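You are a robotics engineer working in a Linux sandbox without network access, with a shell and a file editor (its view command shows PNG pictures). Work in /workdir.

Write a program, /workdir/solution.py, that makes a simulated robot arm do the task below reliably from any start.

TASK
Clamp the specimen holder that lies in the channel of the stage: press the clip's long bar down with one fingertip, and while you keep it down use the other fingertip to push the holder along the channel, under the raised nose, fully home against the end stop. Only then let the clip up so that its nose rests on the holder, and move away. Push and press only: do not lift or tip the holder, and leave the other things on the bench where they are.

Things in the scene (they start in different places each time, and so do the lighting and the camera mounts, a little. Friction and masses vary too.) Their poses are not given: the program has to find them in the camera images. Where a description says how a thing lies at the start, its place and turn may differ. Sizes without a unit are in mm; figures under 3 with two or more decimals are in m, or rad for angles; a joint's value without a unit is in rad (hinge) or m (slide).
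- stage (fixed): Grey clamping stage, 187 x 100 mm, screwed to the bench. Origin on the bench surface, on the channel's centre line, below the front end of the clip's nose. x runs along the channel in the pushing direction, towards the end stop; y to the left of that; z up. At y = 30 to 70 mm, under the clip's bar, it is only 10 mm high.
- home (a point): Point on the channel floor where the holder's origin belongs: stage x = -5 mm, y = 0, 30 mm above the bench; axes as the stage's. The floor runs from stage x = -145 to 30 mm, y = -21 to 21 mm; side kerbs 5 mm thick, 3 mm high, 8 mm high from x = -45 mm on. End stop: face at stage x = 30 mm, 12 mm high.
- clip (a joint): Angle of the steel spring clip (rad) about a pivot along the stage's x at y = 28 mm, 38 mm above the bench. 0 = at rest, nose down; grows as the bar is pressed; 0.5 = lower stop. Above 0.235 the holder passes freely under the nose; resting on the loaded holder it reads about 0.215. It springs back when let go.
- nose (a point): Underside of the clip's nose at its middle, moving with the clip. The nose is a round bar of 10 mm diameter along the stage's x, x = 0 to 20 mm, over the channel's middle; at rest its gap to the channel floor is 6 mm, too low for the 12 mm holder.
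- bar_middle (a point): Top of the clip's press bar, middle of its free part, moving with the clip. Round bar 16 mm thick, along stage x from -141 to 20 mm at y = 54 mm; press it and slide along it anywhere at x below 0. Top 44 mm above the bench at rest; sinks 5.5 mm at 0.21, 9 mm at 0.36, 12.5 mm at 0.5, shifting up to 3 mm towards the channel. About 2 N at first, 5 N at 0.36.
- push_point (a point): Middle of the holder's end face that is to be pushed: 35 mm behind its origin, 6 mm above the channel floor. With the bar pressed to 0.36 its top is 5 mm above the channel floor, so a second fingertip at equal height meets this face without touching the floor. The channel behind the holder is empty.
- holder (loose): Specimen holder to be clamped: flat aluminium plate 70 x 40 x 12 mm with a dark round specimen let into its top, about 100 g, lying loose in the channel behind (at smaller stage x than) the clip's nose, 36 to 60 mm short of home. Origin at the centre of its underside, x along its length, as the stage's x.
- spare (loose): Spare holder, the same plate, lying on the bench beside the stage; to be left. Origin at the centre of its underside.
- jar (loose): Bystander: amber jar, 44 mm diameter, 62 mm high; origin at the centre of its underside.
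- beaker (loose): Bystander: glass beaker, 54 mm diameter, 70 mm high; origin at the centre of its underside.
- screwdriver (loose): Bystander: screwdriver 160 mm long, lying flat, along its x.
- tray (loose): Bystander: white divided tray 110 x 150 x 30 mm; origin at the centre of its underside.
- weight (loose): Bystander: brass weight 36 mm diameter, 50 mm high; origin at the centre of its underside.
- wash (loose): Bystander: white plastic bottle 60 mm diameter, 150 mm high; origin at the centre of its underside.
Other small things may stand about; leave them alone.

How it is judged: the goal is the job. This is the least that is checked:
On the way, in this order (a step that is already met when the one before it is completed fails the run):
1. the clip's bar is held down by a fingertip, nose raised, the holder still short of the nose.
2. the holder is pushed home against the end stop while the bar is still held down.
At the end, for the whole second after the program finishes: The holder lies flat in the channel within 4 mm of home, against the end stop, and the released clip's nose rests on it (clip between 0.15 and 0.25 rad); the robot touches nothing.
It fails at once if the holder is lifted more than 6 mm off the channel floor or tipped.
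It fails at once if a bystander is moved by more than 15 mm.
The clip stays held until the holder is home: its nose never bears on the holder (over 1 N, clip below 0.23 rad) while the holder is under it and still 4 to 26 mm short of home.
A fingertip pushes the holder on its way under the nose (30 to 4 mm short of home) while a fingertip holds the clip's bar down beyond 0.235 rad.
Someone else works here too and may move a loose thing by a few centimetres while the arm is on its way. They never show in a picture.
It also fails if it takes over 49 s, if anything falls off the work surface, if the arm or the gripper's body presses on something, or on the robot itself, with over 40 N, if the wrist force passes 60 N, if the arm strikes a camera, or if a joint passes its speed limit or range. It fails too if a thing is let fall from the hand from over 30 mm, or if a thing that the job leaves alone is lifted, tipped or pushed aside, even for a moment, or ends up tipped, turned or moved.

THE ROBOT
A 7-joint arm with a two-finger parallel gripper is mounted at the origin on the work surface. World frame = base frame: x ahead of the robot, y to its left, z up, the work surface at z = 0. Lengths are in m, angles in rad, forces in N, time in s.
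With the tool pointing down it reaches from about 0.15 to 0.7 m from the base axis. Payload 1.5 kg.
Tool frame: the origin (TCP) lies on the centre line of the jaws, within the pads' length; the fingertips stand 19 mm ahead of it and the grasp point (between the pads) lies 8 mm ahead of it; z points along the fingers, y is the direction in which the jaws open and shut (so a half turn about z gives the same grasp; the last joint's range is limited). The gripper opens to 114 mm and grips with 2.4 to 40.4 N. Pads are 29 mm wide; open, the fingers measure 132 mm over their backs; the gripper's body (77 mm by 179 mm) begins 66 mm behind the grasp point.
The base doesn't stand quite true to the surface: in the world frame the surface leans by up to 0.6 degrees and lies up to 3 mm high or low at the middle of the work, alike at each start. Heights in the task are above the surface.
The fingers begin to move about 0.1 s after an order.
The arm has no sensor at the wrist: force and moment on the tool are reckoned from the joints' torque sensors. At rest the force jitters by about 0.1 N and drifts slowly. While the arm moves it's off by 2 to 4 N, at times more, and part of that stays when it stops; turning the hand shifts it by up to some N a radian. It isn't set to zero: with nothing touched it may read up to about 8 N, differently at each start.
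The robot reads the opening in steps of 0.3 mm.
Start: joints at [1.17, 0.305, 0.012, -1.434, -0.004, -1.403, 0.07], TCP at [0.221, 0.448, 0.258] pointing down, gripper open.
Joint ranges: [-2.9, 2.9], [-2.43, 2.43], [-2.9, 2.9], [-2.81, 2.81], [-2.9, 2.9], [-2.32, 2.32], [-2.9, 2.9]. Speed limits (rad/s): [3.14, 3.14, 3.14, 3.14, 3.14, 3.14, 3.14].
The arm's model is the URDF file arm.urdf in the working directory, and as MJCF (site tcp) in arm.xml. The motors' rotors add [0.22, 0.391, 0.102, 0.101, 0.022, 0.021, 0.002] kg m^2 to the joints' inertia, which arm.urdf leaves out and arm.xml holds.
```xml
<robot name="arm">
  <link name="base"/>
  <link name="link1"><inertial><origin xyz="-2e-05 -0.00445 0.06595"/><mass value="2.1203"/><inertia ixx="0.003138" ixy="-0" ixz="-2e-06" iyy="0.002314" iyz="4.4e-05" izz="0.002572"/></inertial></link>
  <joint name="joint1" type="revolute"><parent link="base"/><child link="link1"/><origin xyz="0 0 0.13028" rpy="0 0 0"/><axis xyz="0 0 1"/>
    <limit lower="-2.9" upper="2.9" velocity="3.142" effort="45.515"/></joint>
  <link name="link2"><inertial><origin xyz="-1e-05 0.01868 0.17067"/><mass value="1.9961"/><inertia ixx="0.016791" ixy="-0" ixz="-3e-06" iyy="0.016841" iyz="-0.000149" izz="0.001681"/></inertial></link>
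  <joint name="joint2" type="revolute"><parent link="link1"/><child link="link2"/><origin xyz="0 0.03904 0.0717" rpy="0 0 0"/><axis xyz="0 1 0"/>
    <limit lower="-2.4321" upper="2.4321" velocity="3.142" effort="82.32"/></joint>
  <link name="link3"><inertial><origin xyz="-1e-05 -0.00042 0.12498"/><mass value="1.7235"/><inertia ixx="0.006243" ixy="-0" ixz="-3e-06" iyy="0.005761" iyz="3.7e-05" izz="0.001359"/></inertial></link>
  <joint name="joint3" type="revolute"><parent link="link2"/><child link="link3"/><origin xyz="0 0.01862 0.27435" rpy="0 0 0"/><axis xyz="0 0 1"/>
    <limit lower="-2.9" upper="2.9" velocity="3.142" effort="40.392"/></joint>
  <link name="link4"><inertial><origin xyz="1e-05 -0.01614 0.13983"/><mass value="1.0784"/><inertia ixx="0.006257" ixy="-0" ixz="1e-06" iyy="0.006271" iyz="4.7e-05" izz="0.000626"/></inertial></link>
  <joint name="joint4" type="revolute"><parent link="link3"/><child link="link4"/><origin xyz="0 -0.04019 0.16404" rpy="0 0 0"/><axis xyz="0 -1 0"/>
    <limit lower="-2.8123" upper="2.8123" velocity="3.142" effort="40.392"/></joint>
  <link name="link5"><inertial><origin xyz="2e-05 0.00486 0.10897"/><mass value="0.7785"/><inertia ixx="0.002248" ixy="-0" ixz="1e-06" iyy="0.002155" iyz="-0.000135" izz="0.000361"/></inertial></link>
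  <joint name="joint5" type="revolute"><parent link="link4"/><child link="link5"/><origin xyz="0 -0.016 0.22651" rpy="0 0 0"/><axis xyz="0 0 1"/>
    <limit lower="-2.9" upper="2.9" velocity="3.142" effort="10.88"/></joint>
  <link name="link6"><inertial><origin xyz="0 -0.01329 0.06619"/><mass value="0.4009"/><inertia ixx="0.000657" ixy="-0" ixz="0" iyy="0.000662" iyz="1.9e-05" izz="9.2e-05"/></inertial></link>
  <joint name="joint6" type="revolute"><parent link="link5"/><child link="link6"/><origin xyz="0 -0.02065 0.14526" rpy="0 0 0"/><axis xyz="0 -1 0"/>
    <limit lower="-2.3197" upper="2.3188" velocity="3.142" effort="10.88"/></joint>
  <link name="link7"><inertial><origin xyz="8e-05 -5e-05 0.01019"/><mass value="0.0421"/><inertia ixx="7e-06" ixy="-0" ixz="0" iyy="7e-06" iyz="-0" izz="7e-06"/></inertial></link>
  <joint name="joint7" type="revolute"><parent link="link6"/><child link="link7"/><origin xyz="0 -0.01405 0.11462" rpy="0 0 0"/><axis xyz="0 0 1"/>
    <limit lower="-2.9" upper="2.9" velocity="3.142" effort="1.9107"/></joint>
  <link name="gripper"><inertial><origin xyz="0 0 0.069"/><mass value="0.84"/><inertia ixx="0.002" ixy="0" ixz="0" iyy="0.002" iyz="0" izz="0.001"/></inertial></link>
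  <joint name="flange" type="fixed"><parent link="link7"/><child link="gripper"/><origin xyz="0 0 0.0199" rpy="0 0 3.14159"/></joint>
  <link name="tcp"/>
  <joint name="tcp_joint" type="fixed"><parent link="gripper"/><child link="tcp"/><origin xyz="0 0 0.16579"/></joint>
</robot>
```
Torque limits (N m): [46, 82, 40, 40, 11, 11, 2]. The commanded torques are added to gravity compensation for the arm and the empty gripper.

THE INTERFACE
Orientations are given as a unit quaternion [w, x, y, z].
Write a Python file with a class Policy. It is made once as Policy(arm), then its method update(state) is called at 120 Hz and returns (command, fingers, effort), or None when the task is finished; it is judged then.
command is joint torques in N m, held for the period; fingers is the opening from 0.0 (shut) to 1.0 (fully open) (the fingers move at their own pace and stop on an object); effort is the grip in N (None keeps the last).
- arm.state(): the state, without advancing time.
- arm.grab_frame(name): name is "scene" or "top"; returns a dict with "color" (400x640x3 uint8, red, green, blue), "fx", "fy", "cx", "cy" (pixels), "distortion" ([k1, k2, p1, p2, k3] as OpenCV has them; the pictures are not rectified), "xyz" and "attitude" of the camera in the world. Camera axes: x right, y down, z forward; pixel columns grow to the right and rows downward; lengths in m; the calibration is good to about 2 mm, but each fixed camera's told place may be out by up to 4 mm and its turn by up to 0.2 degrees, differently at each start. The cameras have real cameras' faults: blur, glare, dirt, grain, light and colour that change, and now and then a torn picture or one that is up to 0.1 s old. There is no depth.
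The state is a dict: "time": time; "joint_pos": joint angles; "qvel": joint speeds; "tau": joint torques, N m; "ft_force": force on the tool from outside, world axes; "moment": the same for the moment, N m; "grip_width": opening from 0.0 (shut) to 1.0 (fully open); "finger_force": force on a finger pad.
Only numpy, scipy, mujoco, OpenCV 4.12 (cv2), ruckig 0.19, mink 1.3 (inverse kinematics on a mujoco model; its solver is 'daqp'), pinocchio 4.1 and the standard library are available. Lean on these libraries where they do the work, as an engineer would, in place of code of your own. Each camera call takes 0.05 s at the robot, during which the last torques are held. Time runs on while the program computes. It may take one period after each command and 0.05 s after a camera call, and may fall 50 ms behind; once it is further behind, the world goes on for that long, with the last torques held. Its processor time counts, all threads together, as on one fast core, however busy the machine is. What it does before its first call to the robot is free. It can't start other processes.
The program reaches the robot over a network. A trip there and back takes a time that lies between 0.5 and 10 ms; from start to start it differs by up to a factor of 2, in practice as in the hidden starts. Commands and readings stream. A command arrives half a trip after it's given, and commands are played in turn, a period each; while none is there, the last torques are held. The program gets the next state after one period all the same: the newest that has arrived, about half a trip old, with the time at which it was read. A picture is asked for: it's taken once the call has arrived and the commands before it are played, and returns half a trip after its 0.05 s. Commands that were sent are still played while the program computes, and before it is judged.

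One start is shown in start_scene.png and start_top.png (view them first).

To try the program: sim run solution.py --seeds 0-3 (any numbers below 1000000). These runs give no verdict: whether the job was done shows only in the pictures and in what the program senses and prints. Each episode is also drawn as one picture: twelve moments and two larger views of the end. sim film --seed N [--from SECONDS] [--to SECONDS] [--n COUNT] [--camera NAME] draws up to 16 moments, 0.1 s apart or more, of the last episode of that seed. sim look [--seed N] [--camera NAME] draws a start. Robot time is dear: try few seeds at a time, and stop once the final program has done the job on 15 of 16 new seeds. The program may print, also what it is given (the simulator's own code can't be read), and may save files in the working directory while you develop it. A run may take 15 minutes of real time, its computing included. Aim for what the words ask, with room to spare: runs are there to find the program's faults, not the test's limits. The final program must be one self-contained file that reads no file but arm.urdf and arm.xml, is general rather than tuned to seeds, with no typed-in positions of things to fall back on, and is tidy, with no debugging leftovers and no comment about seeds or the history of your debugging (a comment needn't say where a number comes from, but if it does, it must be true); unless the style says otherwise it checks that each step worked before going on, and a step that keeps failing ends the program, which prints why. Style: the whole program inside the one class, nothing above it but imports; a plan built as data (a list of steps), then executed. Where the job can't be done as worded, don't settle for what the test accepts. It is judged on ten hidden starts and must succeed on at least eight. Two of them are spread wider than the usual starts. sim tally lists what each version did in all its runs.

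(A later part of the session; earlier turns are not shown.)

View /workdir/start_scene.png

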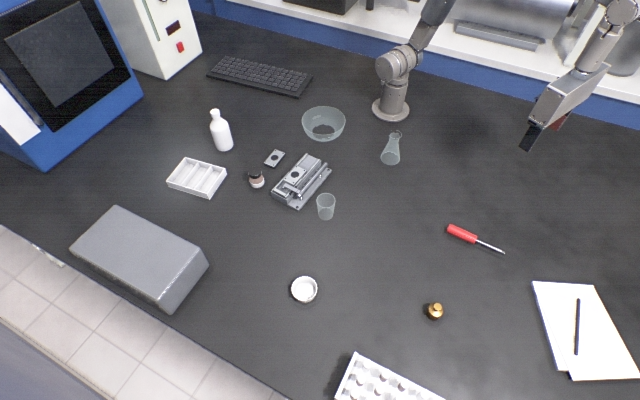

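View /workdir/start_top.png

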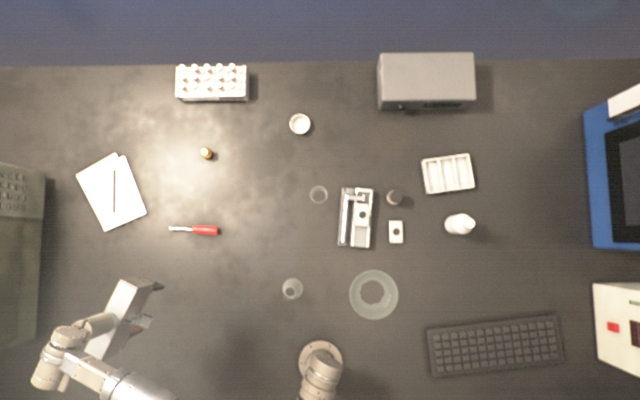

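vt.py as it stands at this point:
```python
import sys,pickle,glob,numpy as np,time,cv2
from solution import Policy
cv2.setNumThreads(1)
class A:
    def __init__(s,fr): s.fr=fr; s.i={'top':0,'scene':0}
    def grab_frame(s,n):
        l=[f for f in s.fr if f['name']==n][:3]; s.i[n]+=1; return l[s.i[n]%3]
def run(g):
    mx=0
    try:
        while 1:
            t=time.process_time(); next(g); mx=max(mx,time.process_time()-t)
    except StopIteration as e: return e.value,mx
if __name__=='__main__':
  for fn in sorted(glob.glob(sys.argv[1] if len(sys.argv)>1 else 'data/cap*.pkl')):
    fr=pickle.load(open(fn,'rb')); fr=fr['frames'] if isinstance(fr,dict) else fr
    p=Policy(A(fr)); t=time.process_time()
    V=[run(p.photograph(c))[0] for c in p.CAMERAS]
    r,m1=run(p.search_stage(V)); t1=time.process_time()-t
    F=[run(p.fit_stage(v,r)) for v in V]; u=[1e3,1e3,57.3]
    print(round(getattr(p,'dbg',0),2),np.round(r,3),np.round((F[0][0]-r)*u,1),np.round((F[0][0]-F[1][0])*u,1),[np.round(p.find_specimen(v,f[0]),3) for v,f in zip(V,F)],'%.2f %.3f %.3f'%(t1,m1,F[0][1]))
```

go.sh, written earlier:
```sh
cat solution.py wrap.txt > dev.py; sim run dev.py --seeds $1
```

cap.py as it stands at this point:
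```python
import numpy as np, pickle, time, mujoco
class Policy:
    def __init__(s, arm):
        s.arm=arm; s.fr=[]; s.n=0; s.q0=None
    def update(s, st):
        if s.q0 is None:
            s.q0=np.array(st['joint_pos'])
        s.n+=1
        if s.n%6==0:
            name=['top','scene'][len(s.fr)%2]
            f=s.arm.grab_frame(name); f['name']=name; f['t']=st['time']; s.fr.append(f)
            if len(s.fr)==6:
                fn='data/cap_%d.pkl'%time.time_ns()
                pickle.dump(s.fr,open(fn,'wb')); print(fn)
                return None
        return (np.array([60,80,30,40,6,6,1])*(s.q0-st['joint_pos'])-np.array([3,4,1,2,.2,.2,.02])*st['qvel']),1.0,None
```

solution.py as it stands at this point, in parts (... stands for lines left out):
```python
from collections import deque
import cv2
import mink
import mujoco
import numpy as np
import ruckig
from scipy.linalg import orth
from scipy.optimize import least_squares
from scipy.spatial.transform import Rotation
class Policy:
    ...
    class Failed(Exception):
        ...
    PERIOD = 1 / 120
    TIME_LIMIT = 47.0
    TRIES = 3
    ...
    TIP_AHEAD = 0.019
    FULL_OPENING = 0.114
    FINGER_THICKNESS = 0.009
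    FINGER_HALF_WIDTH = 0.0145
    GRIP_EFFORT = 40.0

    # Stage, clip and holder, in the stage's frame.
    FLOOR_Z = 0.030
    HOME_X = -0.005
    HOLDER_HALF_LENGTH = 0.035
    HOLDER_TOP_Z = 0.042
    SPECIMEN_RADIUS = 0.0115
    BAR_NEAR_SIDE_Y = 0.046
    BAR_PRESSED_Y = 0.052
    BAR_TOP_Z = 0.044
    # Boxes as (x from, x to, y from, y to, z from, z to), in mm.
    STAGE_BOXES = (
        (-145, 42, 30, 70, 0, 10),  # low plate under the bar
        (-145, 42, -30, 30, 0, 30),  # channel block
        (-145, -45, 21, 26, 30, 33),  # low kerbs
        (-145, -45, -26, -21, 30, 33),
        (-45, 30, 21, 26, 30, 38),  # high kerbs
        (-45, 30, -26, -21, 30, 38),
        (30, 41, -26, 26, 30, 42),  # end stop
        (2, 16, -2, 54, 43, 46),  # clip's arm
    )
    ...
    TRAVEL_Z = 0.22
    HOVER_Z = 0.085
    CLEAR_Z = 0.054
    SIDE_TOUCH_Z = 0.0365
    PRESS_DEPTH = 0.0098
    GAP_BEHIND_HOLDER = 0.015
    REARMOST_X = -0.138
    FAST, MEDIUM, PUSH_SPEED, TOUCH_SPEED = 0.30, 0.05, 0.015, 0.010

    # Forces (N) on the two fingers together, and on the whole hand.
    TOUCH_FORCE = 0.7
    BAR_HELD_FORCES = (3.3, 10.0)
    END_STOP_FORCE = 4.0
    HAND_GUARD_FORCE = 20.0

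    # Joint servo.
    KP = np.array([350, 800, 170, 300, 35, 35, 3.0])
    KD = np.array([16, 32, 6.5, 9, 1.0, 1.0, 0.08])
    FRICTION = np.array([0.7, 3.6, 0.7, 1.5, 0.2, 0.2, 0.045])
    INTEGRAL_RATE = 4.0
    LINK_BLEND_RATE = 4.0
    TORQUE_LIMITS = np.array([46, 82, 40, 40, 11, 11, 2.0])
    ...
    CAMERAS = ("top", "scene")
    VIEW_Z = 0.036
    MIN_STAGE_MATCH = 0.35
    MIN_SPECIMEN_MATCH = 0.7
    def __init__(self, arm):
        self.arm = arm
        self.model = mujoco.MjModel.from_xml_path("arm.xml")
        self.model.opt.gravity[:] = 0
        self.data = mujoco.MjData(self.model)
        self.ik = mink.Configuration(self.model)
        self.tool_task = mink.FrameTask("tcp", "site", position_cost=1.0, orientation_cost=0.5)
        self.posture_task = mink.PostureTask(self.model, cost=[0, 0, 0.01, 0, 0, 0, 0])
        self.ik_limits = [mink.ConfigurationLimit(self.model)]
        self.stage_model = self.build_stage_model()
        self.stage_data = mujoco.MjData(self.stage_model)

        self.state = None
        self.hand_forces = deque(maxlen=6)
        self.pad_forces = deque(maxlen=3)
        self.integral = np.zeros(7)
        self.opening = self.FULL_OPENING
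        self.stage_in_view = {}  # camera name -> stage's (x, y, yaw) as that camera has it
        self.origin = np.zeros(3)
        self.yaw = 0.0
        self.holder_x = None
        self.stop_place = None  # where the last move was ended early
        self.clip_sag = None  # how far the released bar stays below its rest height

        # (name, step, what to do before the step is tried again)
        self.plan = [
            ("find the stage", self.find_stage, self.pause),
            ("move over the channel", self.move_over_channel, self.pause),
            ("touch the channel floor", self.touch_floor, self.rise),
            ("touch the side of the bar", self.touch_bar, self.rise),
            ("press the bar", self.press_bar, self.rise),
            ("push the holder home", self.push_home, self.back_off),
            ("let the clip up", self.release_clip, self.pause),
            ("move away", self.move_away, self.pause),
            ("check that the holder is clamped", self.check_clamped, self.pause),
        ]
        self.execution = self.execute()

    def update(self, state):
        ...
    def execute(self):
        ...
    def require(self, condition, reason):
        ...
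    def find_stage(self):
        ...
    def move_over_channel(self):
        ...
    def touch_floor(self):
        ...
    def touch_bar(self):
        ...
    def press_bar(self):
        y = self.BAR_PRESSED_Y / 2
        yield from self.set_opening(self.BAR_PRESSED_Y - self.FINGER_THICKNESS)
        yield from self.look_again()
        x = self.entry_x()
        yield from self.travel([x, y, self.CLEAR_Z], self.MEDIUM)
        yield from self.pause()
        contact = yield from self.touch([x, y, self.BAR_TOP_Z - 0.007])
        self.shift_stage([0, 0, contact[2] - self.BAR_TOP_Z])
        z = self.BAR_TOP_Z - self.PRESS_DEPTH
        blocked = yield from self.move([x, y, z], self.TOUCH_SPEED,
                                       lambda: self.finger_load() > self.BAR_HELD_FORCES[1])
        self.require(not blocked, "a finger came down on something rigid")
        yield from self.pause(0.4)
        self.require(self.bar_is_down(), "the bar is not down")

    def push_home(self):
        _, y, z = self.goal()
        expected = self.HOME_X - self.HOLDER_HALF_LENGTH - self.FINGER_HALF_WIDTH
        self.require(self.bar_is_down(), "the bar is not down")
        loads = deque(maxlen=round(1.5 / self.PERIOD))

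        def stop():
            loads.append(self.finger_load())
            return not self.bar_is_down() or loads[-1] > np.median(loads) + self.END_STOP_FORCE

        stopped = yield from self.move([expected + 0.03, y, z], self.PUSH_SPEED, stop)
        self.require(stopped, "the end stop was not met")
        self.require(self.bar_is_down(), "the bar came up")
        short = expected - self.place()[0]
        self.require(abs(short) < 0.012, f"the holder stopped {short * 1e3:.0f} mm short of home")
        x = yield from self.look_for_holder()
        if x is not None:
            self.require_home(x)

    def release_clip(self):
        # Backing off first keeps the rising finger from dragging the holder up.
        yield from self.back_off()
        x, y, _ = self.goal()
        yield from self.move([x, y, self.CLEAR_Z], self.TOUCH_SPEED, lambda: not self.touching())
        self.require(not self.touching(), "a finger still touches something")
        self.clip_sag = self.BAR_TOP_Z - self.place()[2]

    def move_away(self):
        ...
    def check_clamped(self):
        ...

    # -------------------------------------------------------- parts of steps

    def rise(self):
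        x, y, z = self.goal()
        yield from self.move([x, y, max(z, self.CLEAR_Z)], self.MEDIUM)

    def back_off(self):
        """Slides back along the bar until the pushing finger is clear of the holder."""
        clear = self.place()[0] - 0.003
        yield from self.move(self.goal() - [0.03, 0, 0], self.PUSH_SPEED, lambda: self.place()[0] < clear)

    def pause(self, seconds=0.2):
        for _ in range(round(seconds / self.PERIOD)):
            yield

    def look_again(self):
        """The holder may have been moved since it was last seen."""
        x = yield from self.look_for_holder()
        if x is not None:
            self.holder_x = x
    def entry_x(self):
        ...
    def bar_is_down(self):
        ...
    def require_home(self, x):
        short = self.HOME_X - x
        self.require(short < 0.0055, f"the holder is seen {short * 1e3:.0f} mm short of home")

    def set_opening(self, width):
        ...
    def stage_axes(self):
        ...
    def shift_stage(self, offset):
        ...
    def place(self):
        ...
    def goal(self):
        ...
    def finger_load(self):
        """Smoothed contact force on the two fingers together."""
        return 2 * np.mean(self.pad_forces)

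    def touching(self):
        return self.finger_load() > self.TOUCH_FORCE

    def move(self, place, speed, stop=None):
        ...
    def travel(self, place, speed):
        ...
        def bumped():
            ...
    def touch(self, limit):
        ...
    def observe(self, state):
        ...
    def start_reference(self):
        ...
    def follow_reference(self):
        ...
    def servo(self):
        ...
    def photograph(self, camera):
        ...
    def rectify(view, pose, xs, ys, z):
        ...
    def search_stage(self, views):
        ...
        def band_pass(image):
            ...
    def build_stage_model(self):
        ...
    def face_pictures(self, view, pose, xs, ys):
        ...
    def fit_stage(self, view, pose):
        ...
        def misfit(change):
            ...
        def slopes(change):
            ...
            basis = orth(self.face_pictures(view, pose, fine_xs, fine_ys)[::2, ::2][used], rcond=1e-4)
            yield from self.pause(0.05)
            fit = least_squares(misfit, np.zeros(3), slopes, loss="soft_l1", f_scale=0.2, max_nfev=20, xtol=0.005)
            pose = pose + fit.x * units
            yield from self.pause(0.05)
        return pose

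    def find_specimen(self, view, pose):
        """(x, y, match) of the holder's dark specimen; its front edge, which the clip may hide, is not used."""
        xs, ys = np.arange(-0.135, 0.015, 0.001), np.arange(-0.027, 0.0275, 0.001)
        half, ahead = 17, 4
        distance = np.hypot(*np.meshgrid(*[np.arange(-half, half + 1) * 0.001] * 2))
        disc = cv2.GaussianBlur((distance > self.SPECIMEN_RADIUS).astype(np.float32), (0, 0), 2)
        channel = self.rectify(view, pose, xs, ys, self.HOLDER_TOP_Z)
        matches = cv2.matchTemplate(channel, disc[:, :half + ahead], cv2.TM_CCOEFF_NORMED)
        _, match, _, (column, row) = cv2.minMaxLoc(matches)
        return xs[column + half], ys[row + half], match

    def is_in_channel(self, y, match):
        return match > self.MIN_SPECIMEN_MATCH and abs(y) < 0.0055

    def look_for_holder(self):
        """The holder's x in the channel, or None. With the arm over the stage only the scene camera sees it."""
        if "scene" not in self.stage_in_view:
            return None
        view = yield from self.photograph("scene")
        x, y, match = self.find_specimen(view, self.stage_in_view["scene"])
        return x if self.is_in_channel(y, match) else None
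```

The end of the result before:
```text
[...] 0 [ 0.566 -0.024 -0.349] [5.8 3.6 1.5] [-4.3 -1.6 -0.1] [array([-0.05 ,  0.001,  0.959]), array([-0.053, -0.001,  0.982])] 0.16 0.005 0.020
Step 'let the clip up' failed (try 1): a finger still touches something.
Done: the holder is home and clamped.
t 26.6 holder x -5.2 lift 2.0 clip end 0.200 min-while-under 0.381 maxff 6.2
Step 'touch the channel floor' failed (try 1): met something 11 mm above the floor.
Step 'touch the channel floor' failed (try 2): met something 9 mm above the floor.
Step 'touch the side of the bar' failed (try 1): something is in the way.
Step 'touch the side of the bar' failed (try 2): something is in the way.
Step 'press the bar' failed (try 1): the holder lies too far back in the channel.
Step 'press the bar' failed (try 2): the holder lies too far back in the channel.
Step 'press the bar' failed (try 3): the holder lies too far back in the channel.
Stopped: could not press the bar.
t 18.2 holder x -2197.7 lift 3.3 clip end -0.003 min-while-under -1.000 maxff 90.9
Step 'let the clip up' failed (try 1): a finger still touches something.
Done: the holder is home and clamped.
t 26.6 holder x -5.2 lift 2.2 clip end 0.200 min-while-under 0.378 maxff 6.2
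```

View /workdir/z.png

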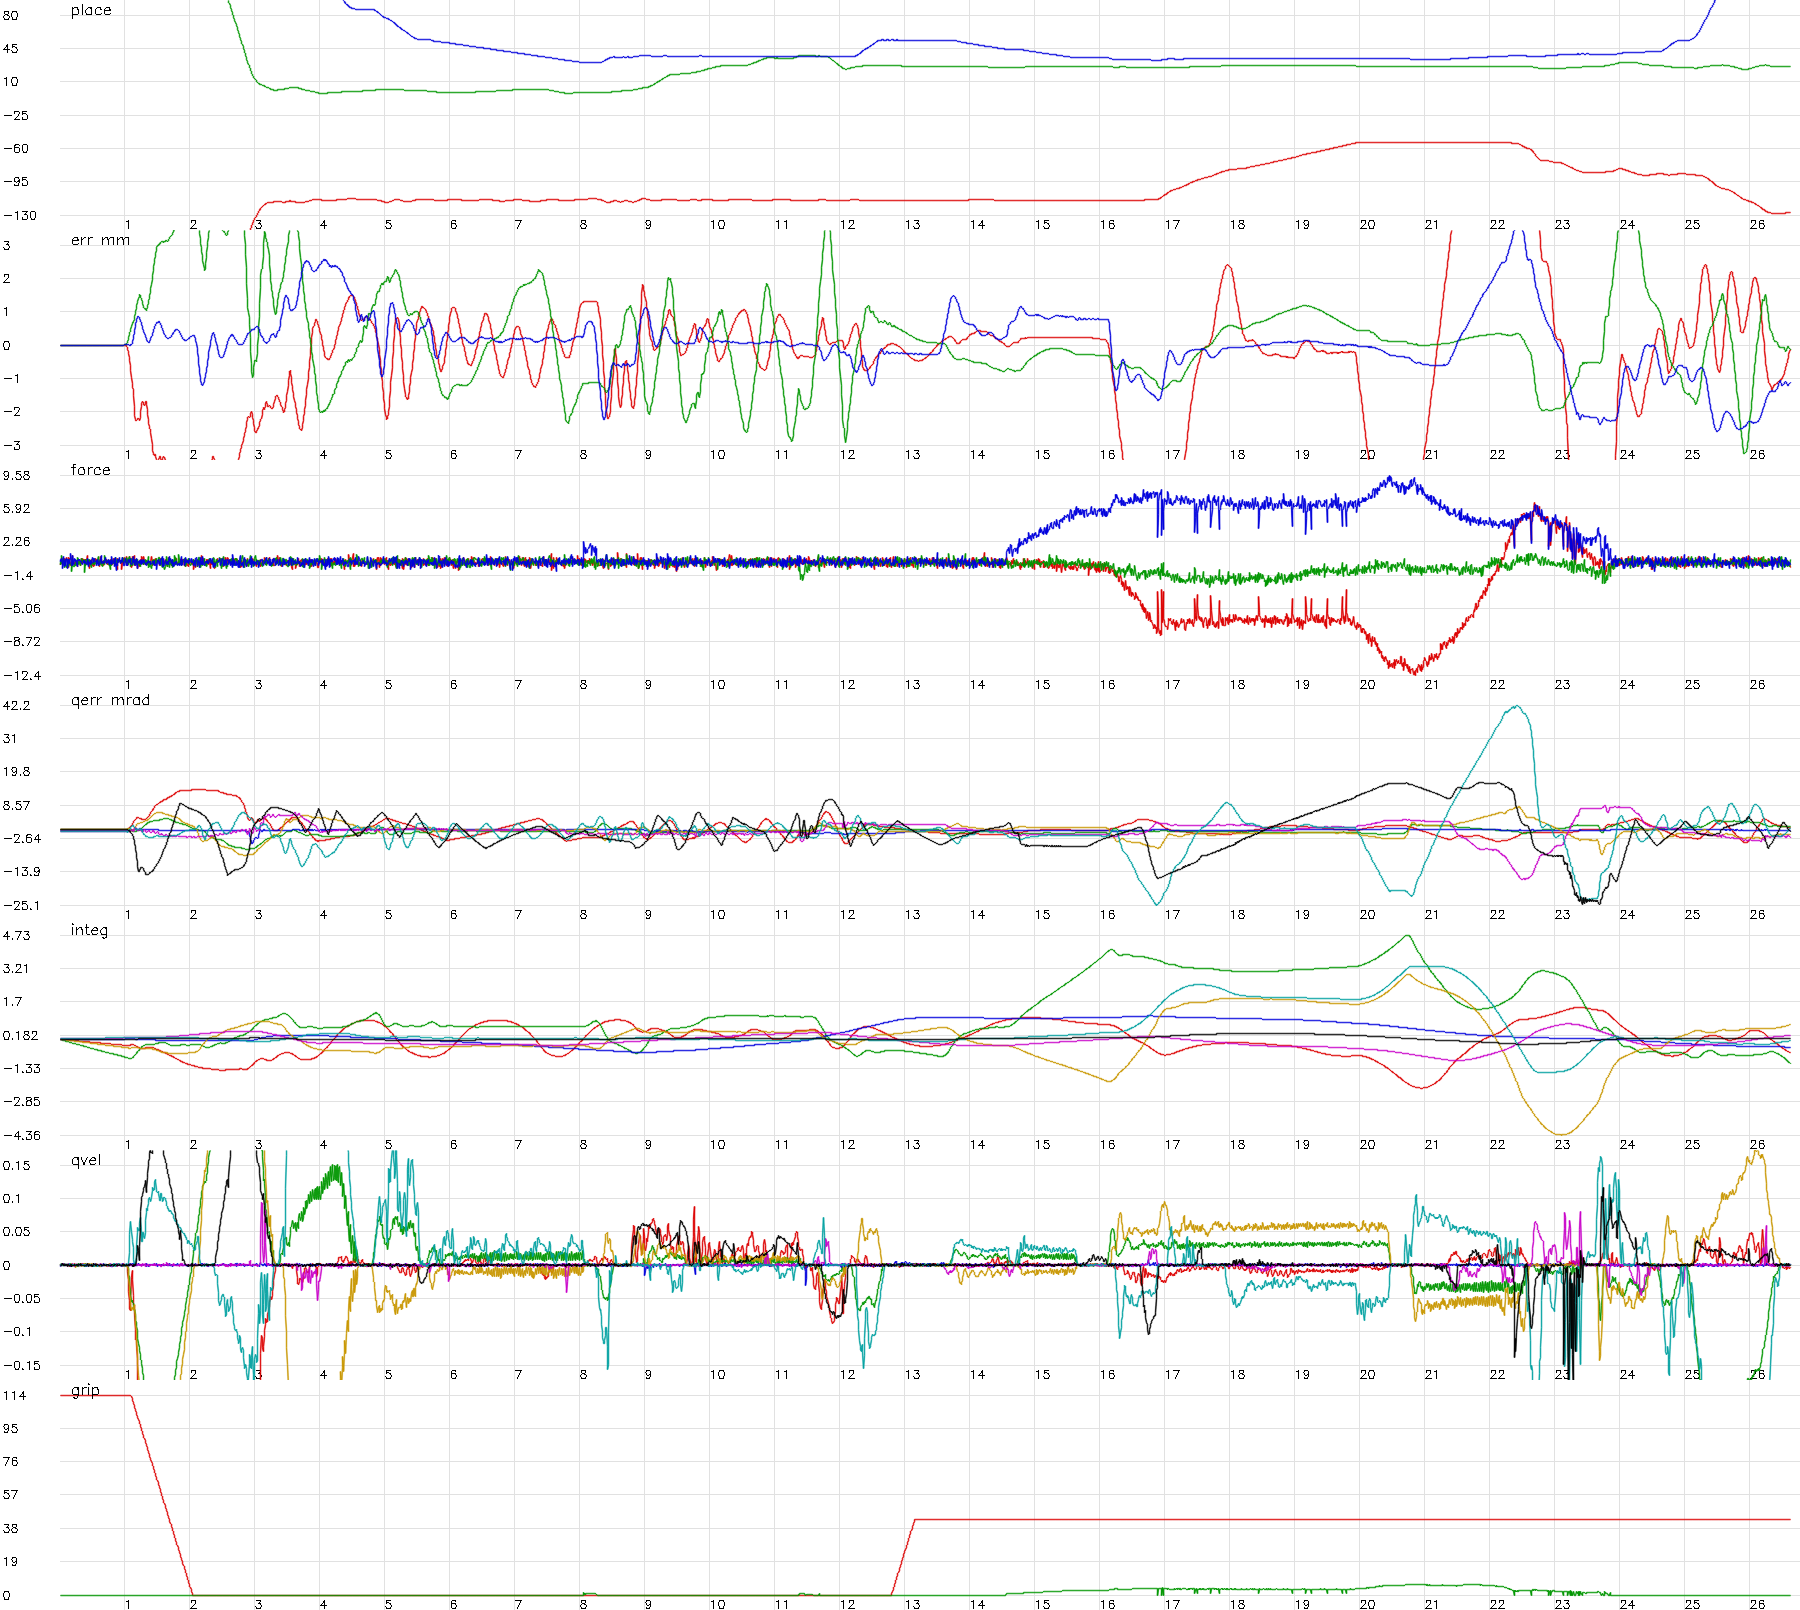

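```bash
cd /workdir; python - <<'E'
s=open('solution.py').read()
def rep(a,b):
    global s
    assert a in s,a
    s=s.replace(a,b)
rep('''        """Smoothed contact force on the two fingers together."""
        return 2 * np.mean(self.pad_forces)

    def touching(self):
        return self.finger_load() > self.TOUCH_FORCE
''','''        """Steady contact force on the two fingers together; the pad reading is their mean."""
        return 2 * np.median(self.pad_forces)

    def touching(self):
        return 2 * self.pad_forces[-1] > self.TOUCH_FORCE
''')
rep("deque(maxlen=3)","deque(maxlen=11)")
rep("END_STOP_FORCE = 4.0","END_STOP_FORCE = 3.0")
rep("TOUCH_FORCE = 0.7","TOUCH_FORCE = 0.5")
rep('''        self.require(self.bar_is_down(), "the bar is not down")

    def push_home''','''        self.require(self.bar_is_down(), "the bar is not down")
        self.pressing_integral = self.integral

    def push_home''')
rep('''        clear = self.place()[0] - 0.003
        yield from self.move(self.goal() - [0.03, 0, 0], self.PUSH_SPEED, lambda: self.place()[0] < clear)
''','''        x, (_, y, z) = self.place()[0], self.goal()
        # The push stored in the servo is dropped first, or it would work the fingertips upwards.
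        self.integral = self.pressing_integral
        yield from self.move([x - 0.003, y, z], self.MEDIUM)
        yield from self.move([x - 0.02, y, z], self.TOUCH_SPEED, lambda: self.place()[0] < x - 0.002)
''')
rep('''        yield from self.move([x, y, self.CLEAR_Z], self.TOUCH_SPEED, lambda: not self.touching())
        self.require(not self.touching(), "a finger still touches something")
        self.clip_sag = self.BAR_TOP_Z - self.place()[2]
''','''        for _ in self.move([x, y, self.BAR_TOP_Z + 0.003], self.TOUCH_SPEED):
            if self.touching():
                self.clip_sag = self.BAR_TOP_Z - self.place()[2]
            yield
        self.require(not self.touching(), "a finger still touches something")
''')
rep("self.clip_sag = None ","self.clip_sag = 0.0 ")
rep("        self.integral = np.zeros(7)\n","        self.integral = np.zeros(7)\n        self.pressing_integral = None  # the servo's integral with the bar down and no push\n")
open('solution.py','w').write(s)
w=open('wrap.txt').read()
w=w.replace("    def update(s, st):","""    def look_for_holder(s):
        x=yield from super().look_for_holder()
        print('      holder', x if x is None else round(x*1e3), 'first', round(s.holder_x*1e3), 'load %.1f sag %.1f'%(s.finger_load(), s.clip_sag*1e3)); return x
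    def update(s, st):""")
open('wrap.txt','w').write(w)
E
export OMP_NUM_THREADS=1; for d in .002 .010; do python loc.py solution $d; done; sh go.sh 1 | tee out.txt; python plot.py $(grep -o 'data/run.*pkl' out.txt) 0 40
```

View /workdir/z.png

```text
Done: the holder is home and clamped.
t 24.9 holder x -5.0 lift 0.0 clip end 0.200 min-while-under 0.378 maxff 5.6
Done: the holder is home and clamped.
t 25.4 holder x -5.0 lift 0.3 clip end 0.200 min-while-under 0.375 maxff 5.4
seed 1: ran (28.52 s, 0.12 s of it while the program computed)
  peaks (forces smoothed over 0.04 s; joint_speed as a share of its limit): {'wrist_N': 13.31, 'joint_speed': 0.27}
  printed:
        2.0 find the stage [620.8  27.4   0. ] [-249.   527.4  234.7]
        5.4 move over the channel [620.8  27.4   0. ] [-1.207e+02 -1.000e-01  8.510e+01]
          holder -59 first -59 load 0.0 sag 0.0
        9.3 touch the channel floor [620.8  27.4  -2.4] [-123.3   -0.3   30. ]
       13.2 touch the side of the bar [622.4  22.6  -2.4] [-124.7   26.    53.7]
          holder -58 first -59 load 0.0 sag 0.0
       17.0 press the bar [622.4  22.6  -2.6] [-122.2   26.7   34.7]
          holder -9 first -58 load 10.0 sag 0.0
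       22.1 push the holder home [622.4  22.6  -2.6] [-55.4  25.9  34.5]
       24.9 let the clip up [622.4  22.6  -2.6] [-71.   22.4  46.6]
       26.8 move away [622.4  22.6  -2.6] [-110.4   26.5  219.9]
          holder -9 first -58 load 0.0 sag 5.1
       27.0 check that the holder is clamped [622.4  22.6  -2.6] [-110.4   26.4  219.9]
    Done: the holder is home and clamped.
    data/run_1799221673802019541.pkl
seed 1 drawn, picture: /workdir/pics/film_18_1.png
1 run
```

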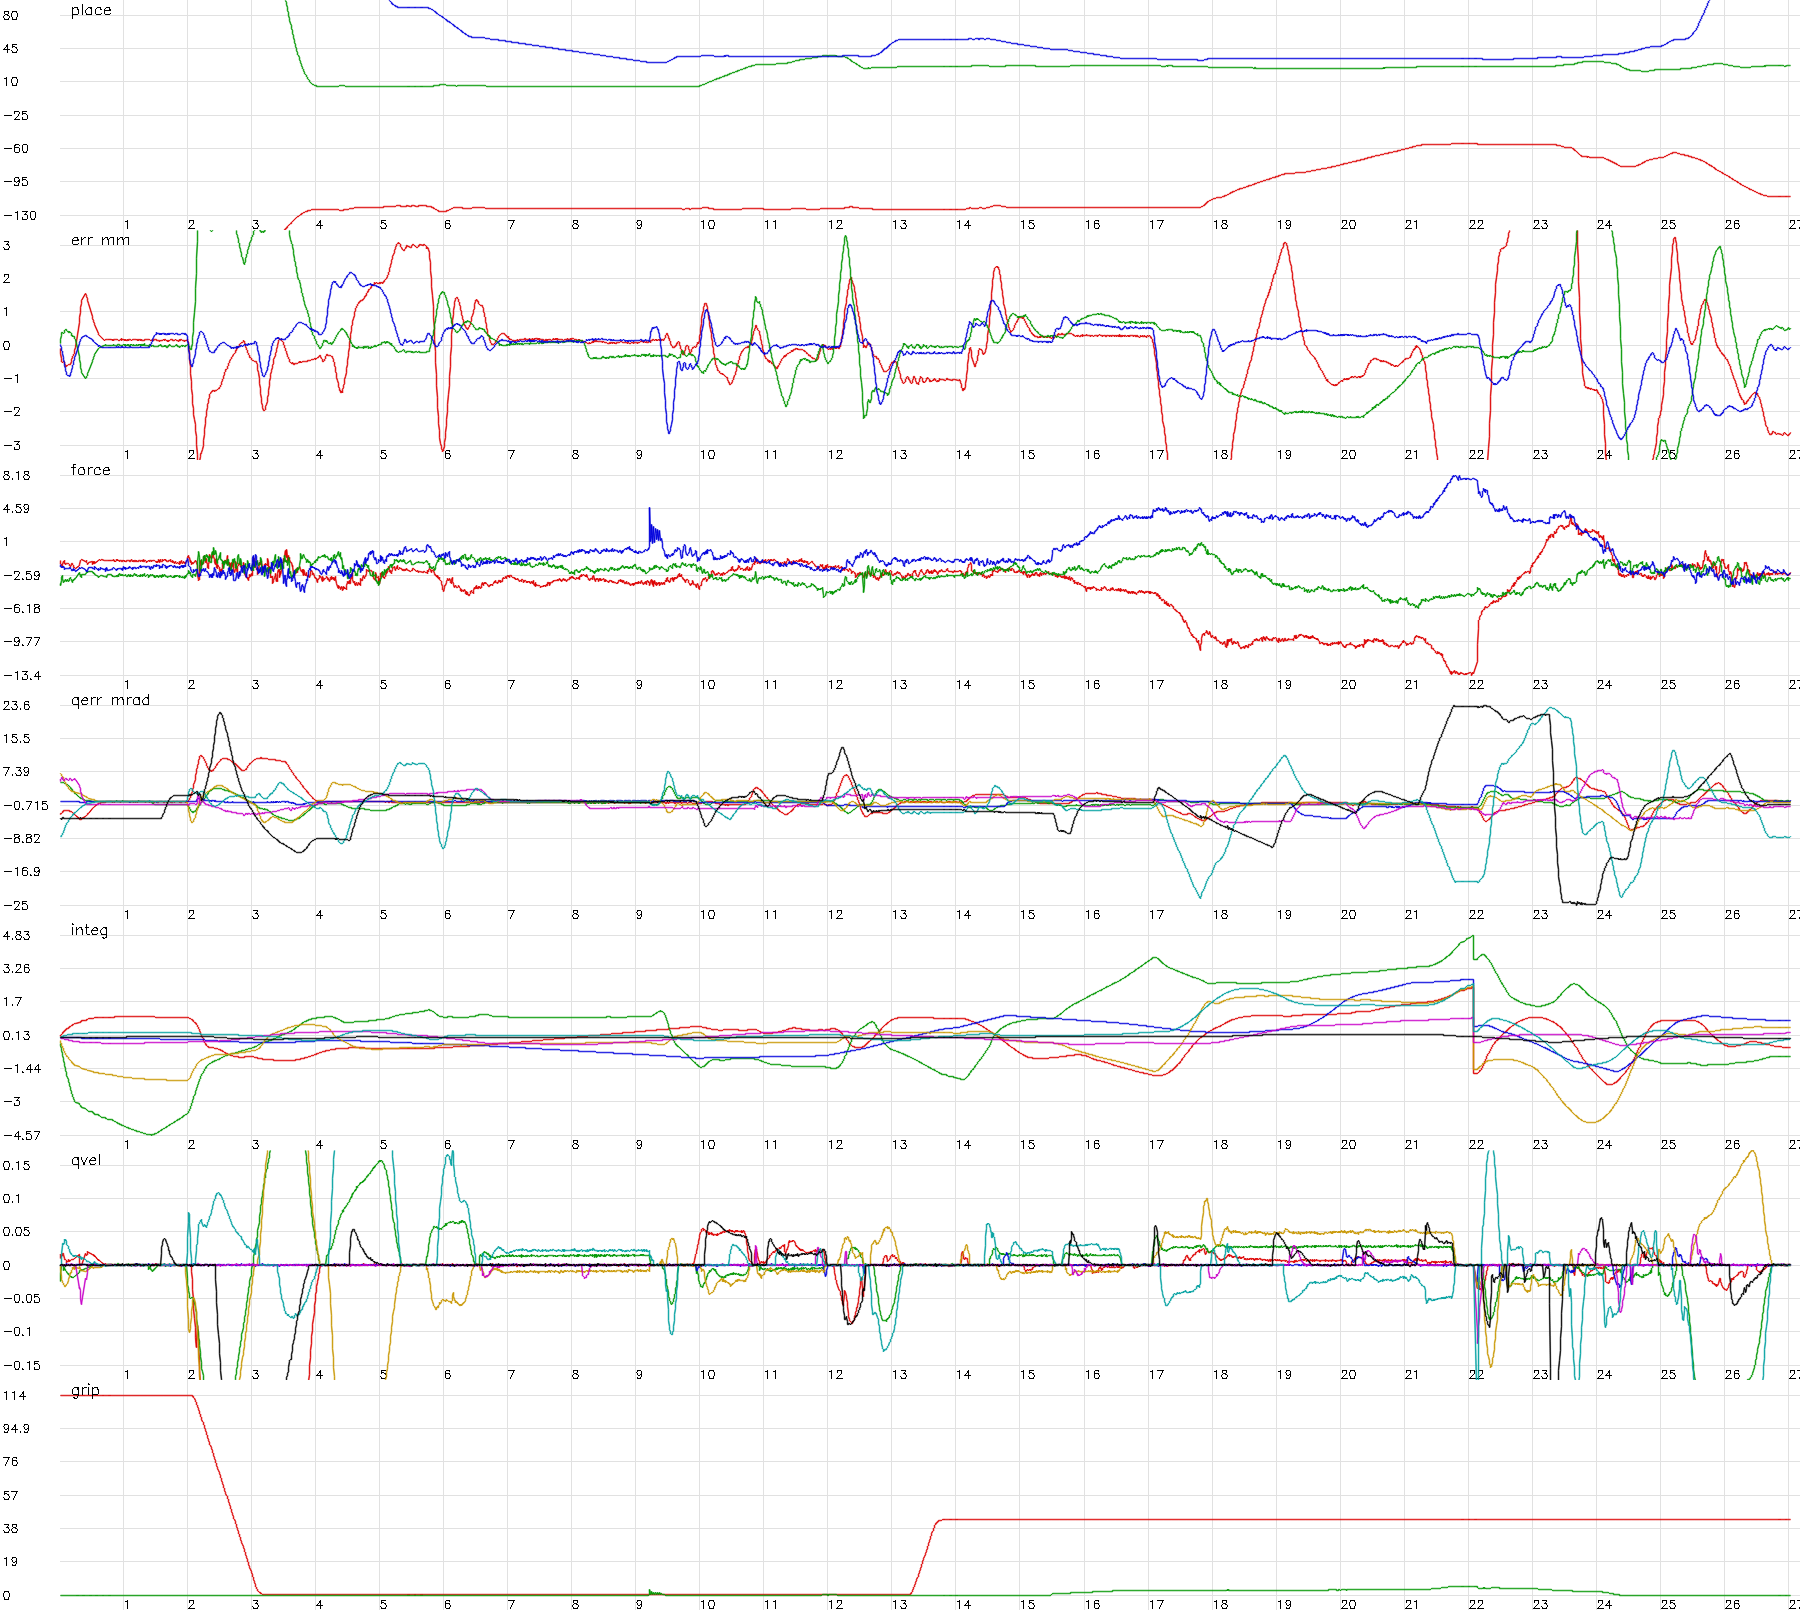

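```bash
cd /workdir; cat > an4.py <<'E'
import sys,pickle,numpy as np,cv2
from solution import Policy
rows=[]
for fn in sys.argv[1:]:
    D=pickle.load(open(fn,'rb')); fr=D['frames']; r=[]
    for i in (3,len(fr)-6,len(fr)-3):
        v=dict(fr[i],grey=np.median([cv2.cvtColor(f['color'],cv2.COLOR_RGB2GRAY) for f in fr[i:i+3]],0).astype(np.float32))
        im=Policy.rectify(v,D['views']['scene'],np.arange(-.11,.05,.00025),np.arange(-.035,.065,.00025),.042)[::-1]
        im=cv2.cvtColor(np.clip(im,0,255).astype(np.uint8),cv2.COLOR_GRAY2BGR)
        for x in(-40,-5,30): cv2.line(im,((x+110)*4,150),((x+110)*4,400),(0,0,255))
        cv2.circle(im,(420,260),46,(0,255,0)); r.append(im)
    rows.append(np.hstack(r))
cv2.imwrite('z.png',np.vstack(rows))
E
python an4.py data/run_*.pkl
```

View /workdir/z.png

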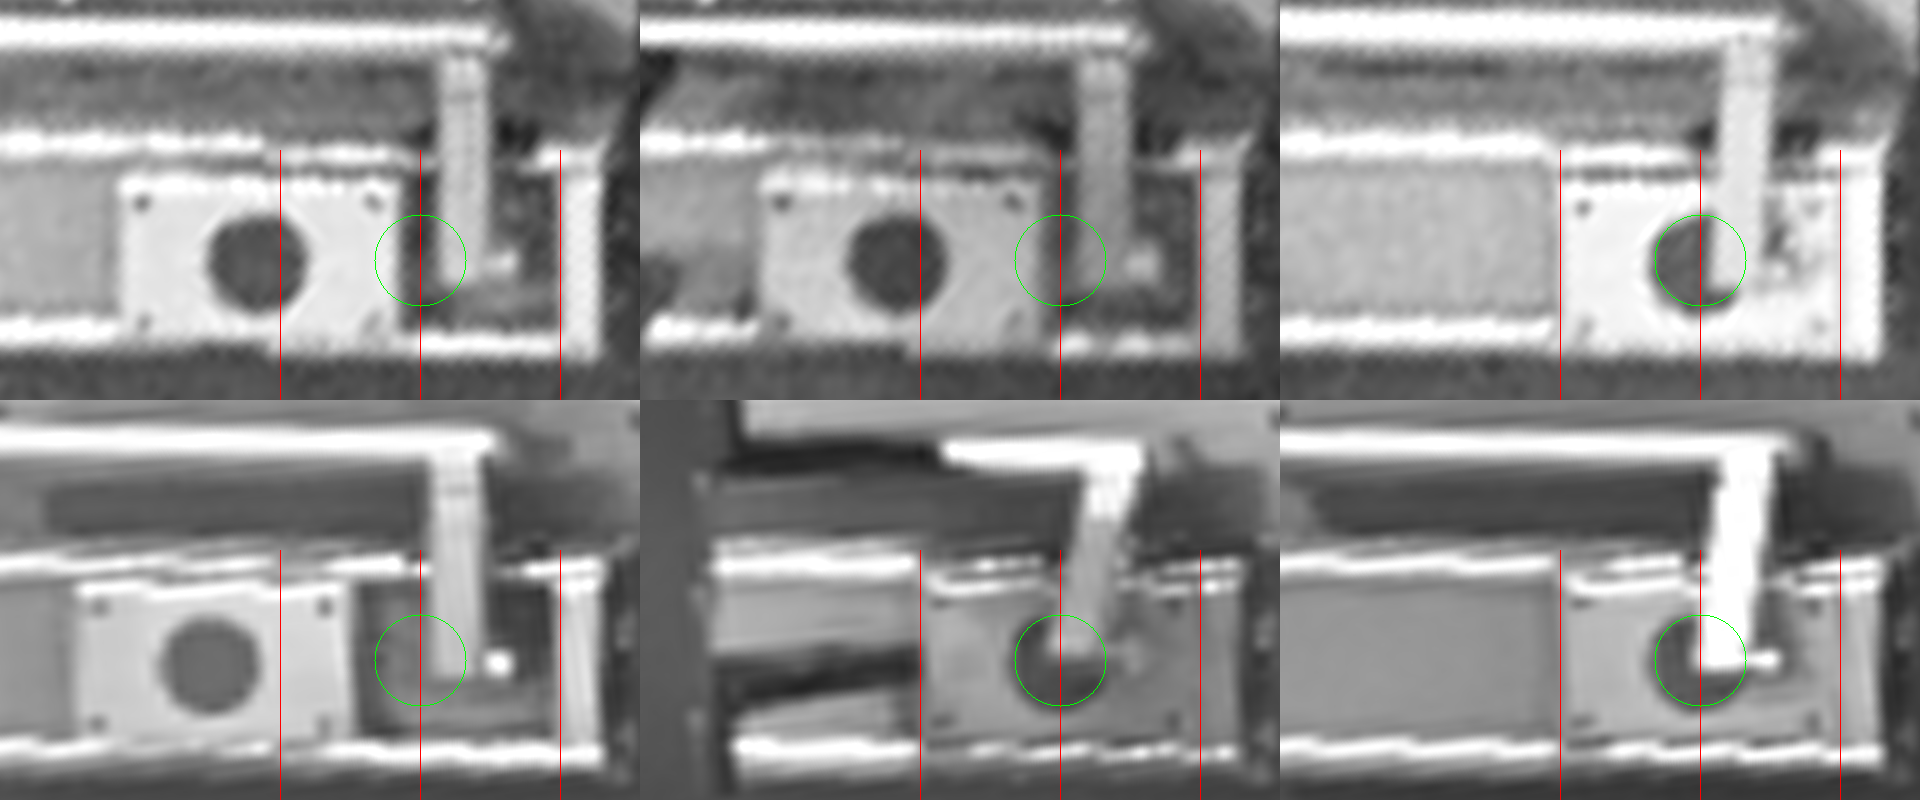

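```bash
cd /workdir; python - <<'E'
s=open('solution.py').read()
def rep(a,b):
    global s
    assert a in s,a
    s=s.replace(a,b)
def between(a,b,new):
    global s
    i=s.index(a); j=s.index(b,i); s=s[:i]+new+s[j:]
between('    def find_specimen','    def is_in_channel','''    def find_specimen(self, view, pose):
        """(x, y, match) of the holder's dark specimen.

        At home the clip hides the specimen's front, so it is found by its rear
        half, and x is then taken from its rear rim alone.
        """
        xs, ys = np.arange(-0.135, 0.015, 0.001), np.arange(-0.027, 0.0275, 0.001)
        half = 17
        distance = np.hypot(*np.meshgrid(*[np.arange(-half, half + 1) * 0.001] * 2))
        disc = cv2.GaussianBlur((distance > self.SPECIMEN_RADIUS).astype(np.float32), (0, 0), 1.5)
        channel = self.rectify(view, pose, xs, ys, self.HOLDER_TOP_Z)
        matches = cv2.matchTemplate(channel[:, :-half], disc[:, :half + 1], cv2.TM_CCOEFF_NORMED)
        _, match, _, (column, row) = cv2.minMaxLoc(matches)
        rim = cv2.matchTemplate(channel, disc[:, :half - 5], cv2.TM_CCOEFF_NORMED)[row]
        first = max(column - 4, 0)
        column = first + np.argmax(rim[first:column + 5])
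        return xs[column + half], ys[row + half], match

''')
rep("xs, ys = np.arange(-0.135, 0.015, 0.001)","xs, ys = np.arange(-0.135, 0.022, 0.001)")
rep("SPECIMEN_RADIUS = 0.0115","SPECIMEN_RADIUS = 0.012")
rep("short < 0.0055","short < 0.0045")
between('    def back_off','    def pause','''    def back_off(self):
        """Takes the push off the holder; the bar stays down."""
        x, (_, y, z) = self.place()[0], self.goal()
        # The push stored in the servo is dropped first, or it would work the fingertips upwards.
        self.integral = self.pressing_integral
        yield from self.move([x - 0.003, y, z], self.MEDIUM)
        yield from self.pause(0.3)

''')
rep("        # Backing off first keeps the rising finger from dragging the holder up.\n","        # Drawing back keeps the rising finger from dragging the holder up.\n")
rep("self.move([x, y, self.BAR_TOP_Z + 0.003]","self.move([x - 0.005, y, self.BAR_TOP_Z + 0.003]")
open('solution.py','w').write(s)
E
cat > an5.py <<'E'
import sys,pickle,numpy as np,cv2
from solution import Policy
p=Policy(None)
for fn in sys.argv[1:]:
    D=pickle.load(open(fn,'rb')); fr=D['frames']; r=[]
    for i in range(3,len(fr),3):
        v=dict(fr[i],grey=np.median([cv2.cvtColor(f['color'],cv2.COLOR_RGB2GRAY) for f in fr[i:i+3]],0).astype(np.float32))
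        x,y,m=p.find_specimen(v,D['views']['scene']); r.append('%4.0f %2.0f %.2f'%(x*1e3,y*1e3,m))
    print(' | '.join(r))
E
export OMP_NUM_THREADS=1; python an5.py data/run_*; python vt.py | cut -c1-170; for d in .002 .010; do python loc.py solution $d; done
```

```text
 -47 -1 0.99 |  -47 -1 0.99 |  -47 -1 0.98 |   -6 -2 0.99
 -58 -2 0.98 |  -58 -2 0.98 |  -58 -2 0.97 |   -6  0 0.88 |   -6 -1 0.96
0 [ 0.637  0.035 -0.279] [ 2.9 -1.1  0.2] [ 4.  -1.9  0.7] [array([-0.05 , -0.003,  0.978]), array([-0.051, -0.001,  0.989])] 0.16 0.007 0.026
0 [ 0.653 -0.136  0.07 ] [-2.4 -6.  -0.8] [-0.7 -0.7 -0.1] [array([-0.063, -0.001,  0.983]), array([-0.063,  0.002,  0.989])] 0.16 0.006 0.024
0 [0.616 0.026 0.349] [ 2.   3.6 -1.4] [-6.1  4.8  0.3] [array([-0.056, -0.001,  0.979]), array([-0.058, -0.002,  0.987])] 0.16 0.005 0.021
0 [ 0.654 -0.108 -0.349] [7.7 2.5 0.9] [8.8 1.9 0.5] [array([-0.045,  0.   ,  0.986]), array([-0.046, -0.001,  0.988])] 0.17 0.006 0.023
0 [ 0.605  0.001 -0.14 ] [ 4.3  2.8 -0.6] [-2.4  3.1  0.2] [array([-0.061, -0.002,  0.973]), array([-0.065,  0.   ,  0.99 ])] 0.16 0.005 0.020
0 [ 0.649 -0.065 -0.279] [ 7.3 -2.  -1.3] [-2.7 -3.9 -0.3] [array([-0.048,  0.001,  0.949]), array([-0.049, -0.002,  0.985])] 0.16 0.006 0.031
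0 [ 0.555  0.054 -0.209] [1.8 1.2 1.6] [ 0.9 -2.1  0.6] [array([-0.057, -0.001,  0.977]), array([-0.059, -0.001,  0.989])] 0.16 0.005 0.023
0 [ 0.566  0.021 -0.07 ] [ 1.   0.2 -0.7] [-6.  -2.9 -0.2] [array([-0.038,  0.001,  0.961]), array([-0.04 , -0.001,  0.985])] 0.17 0.006 0.016
0 [0.667 0.219 0.209] [ 1.8  2.8 -0.8] [-5.1 -1.2 -0.1] [array([-0.042,  0.001,  0.98 ]), array([-0.044,  0.001,  0.987])] 0.17 0.005 0.016
0 [ 0.571 -0.121  0.209] [ 5.5  0.7 -1.1] [ 4.7 -0.6 -0.2] [array([-0.046, -0.003,  0.936]), array([-0.049, -0.001,  0.994])] 0.16 0.005 0.038
0 [ 0.699  0.002 -0.209] [ 1.9 -3.9 -2.2] [-3.8 -4.5  0.1] [array([-0.051,  0.   ,  0.982]), array([-0.053, -0.001,  0.992])] 0.17 0.006 0.033
0 [ 0.518  0.088 -0.349] [3.5 6.9 1.2] [-6.9 -0.5 -0.2] [array([-0.056,  0.002,  0.923]), array([-0.06 ,  0.   ,  0.967])] 0.16 0.005 0.014
0 [ 0.519  0.15  -0.209] [ 4.3  0.7 -0.9] [-5.  -0.6  0.1] [array([-0.054,  0.   ,  0.955]), array([-0.057, -0.001,  0.985])] 0.16 0.006 0.015
0 [ 0.613 -0.003 -0.14 ] [ 5.3  3.1 -1.5] [2.6 2.5 0.3] [array([-0.062, -0.002,  0.984]), array([-0.064,  0.   ,  0.993])] 0.16 0.005 0.019
0 [ 0.576 -0.117  0.279] [ 3.   2.2 -1.6] [-3.2 -3.2 -0.3] [array([-0.048,  0.001,  0.975]), array([-0.05 , -0.002,  0.977])] 0.17 0.006 0.022
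0 [ 0.566 -0.024 -0.349] [5.8 3.6 1.5] [-4.2 -1.6 -0.1] [array([-0.049,  0.001,  0.958]), array([-0.053, -0.001,  0.989])] 0.17 0.005 0.020
Done: the holder is home and clamped.
t 24.2 holder x -5.0 lift 0.0 clip end 0.200 min-while-under 0.378 maxff 5.6
Done: the holder is home and clamped.
t 24.7 holder x -5.0 lift 1.7 clip end 0.200 min-while-under 0.375 maxff 5.4
```

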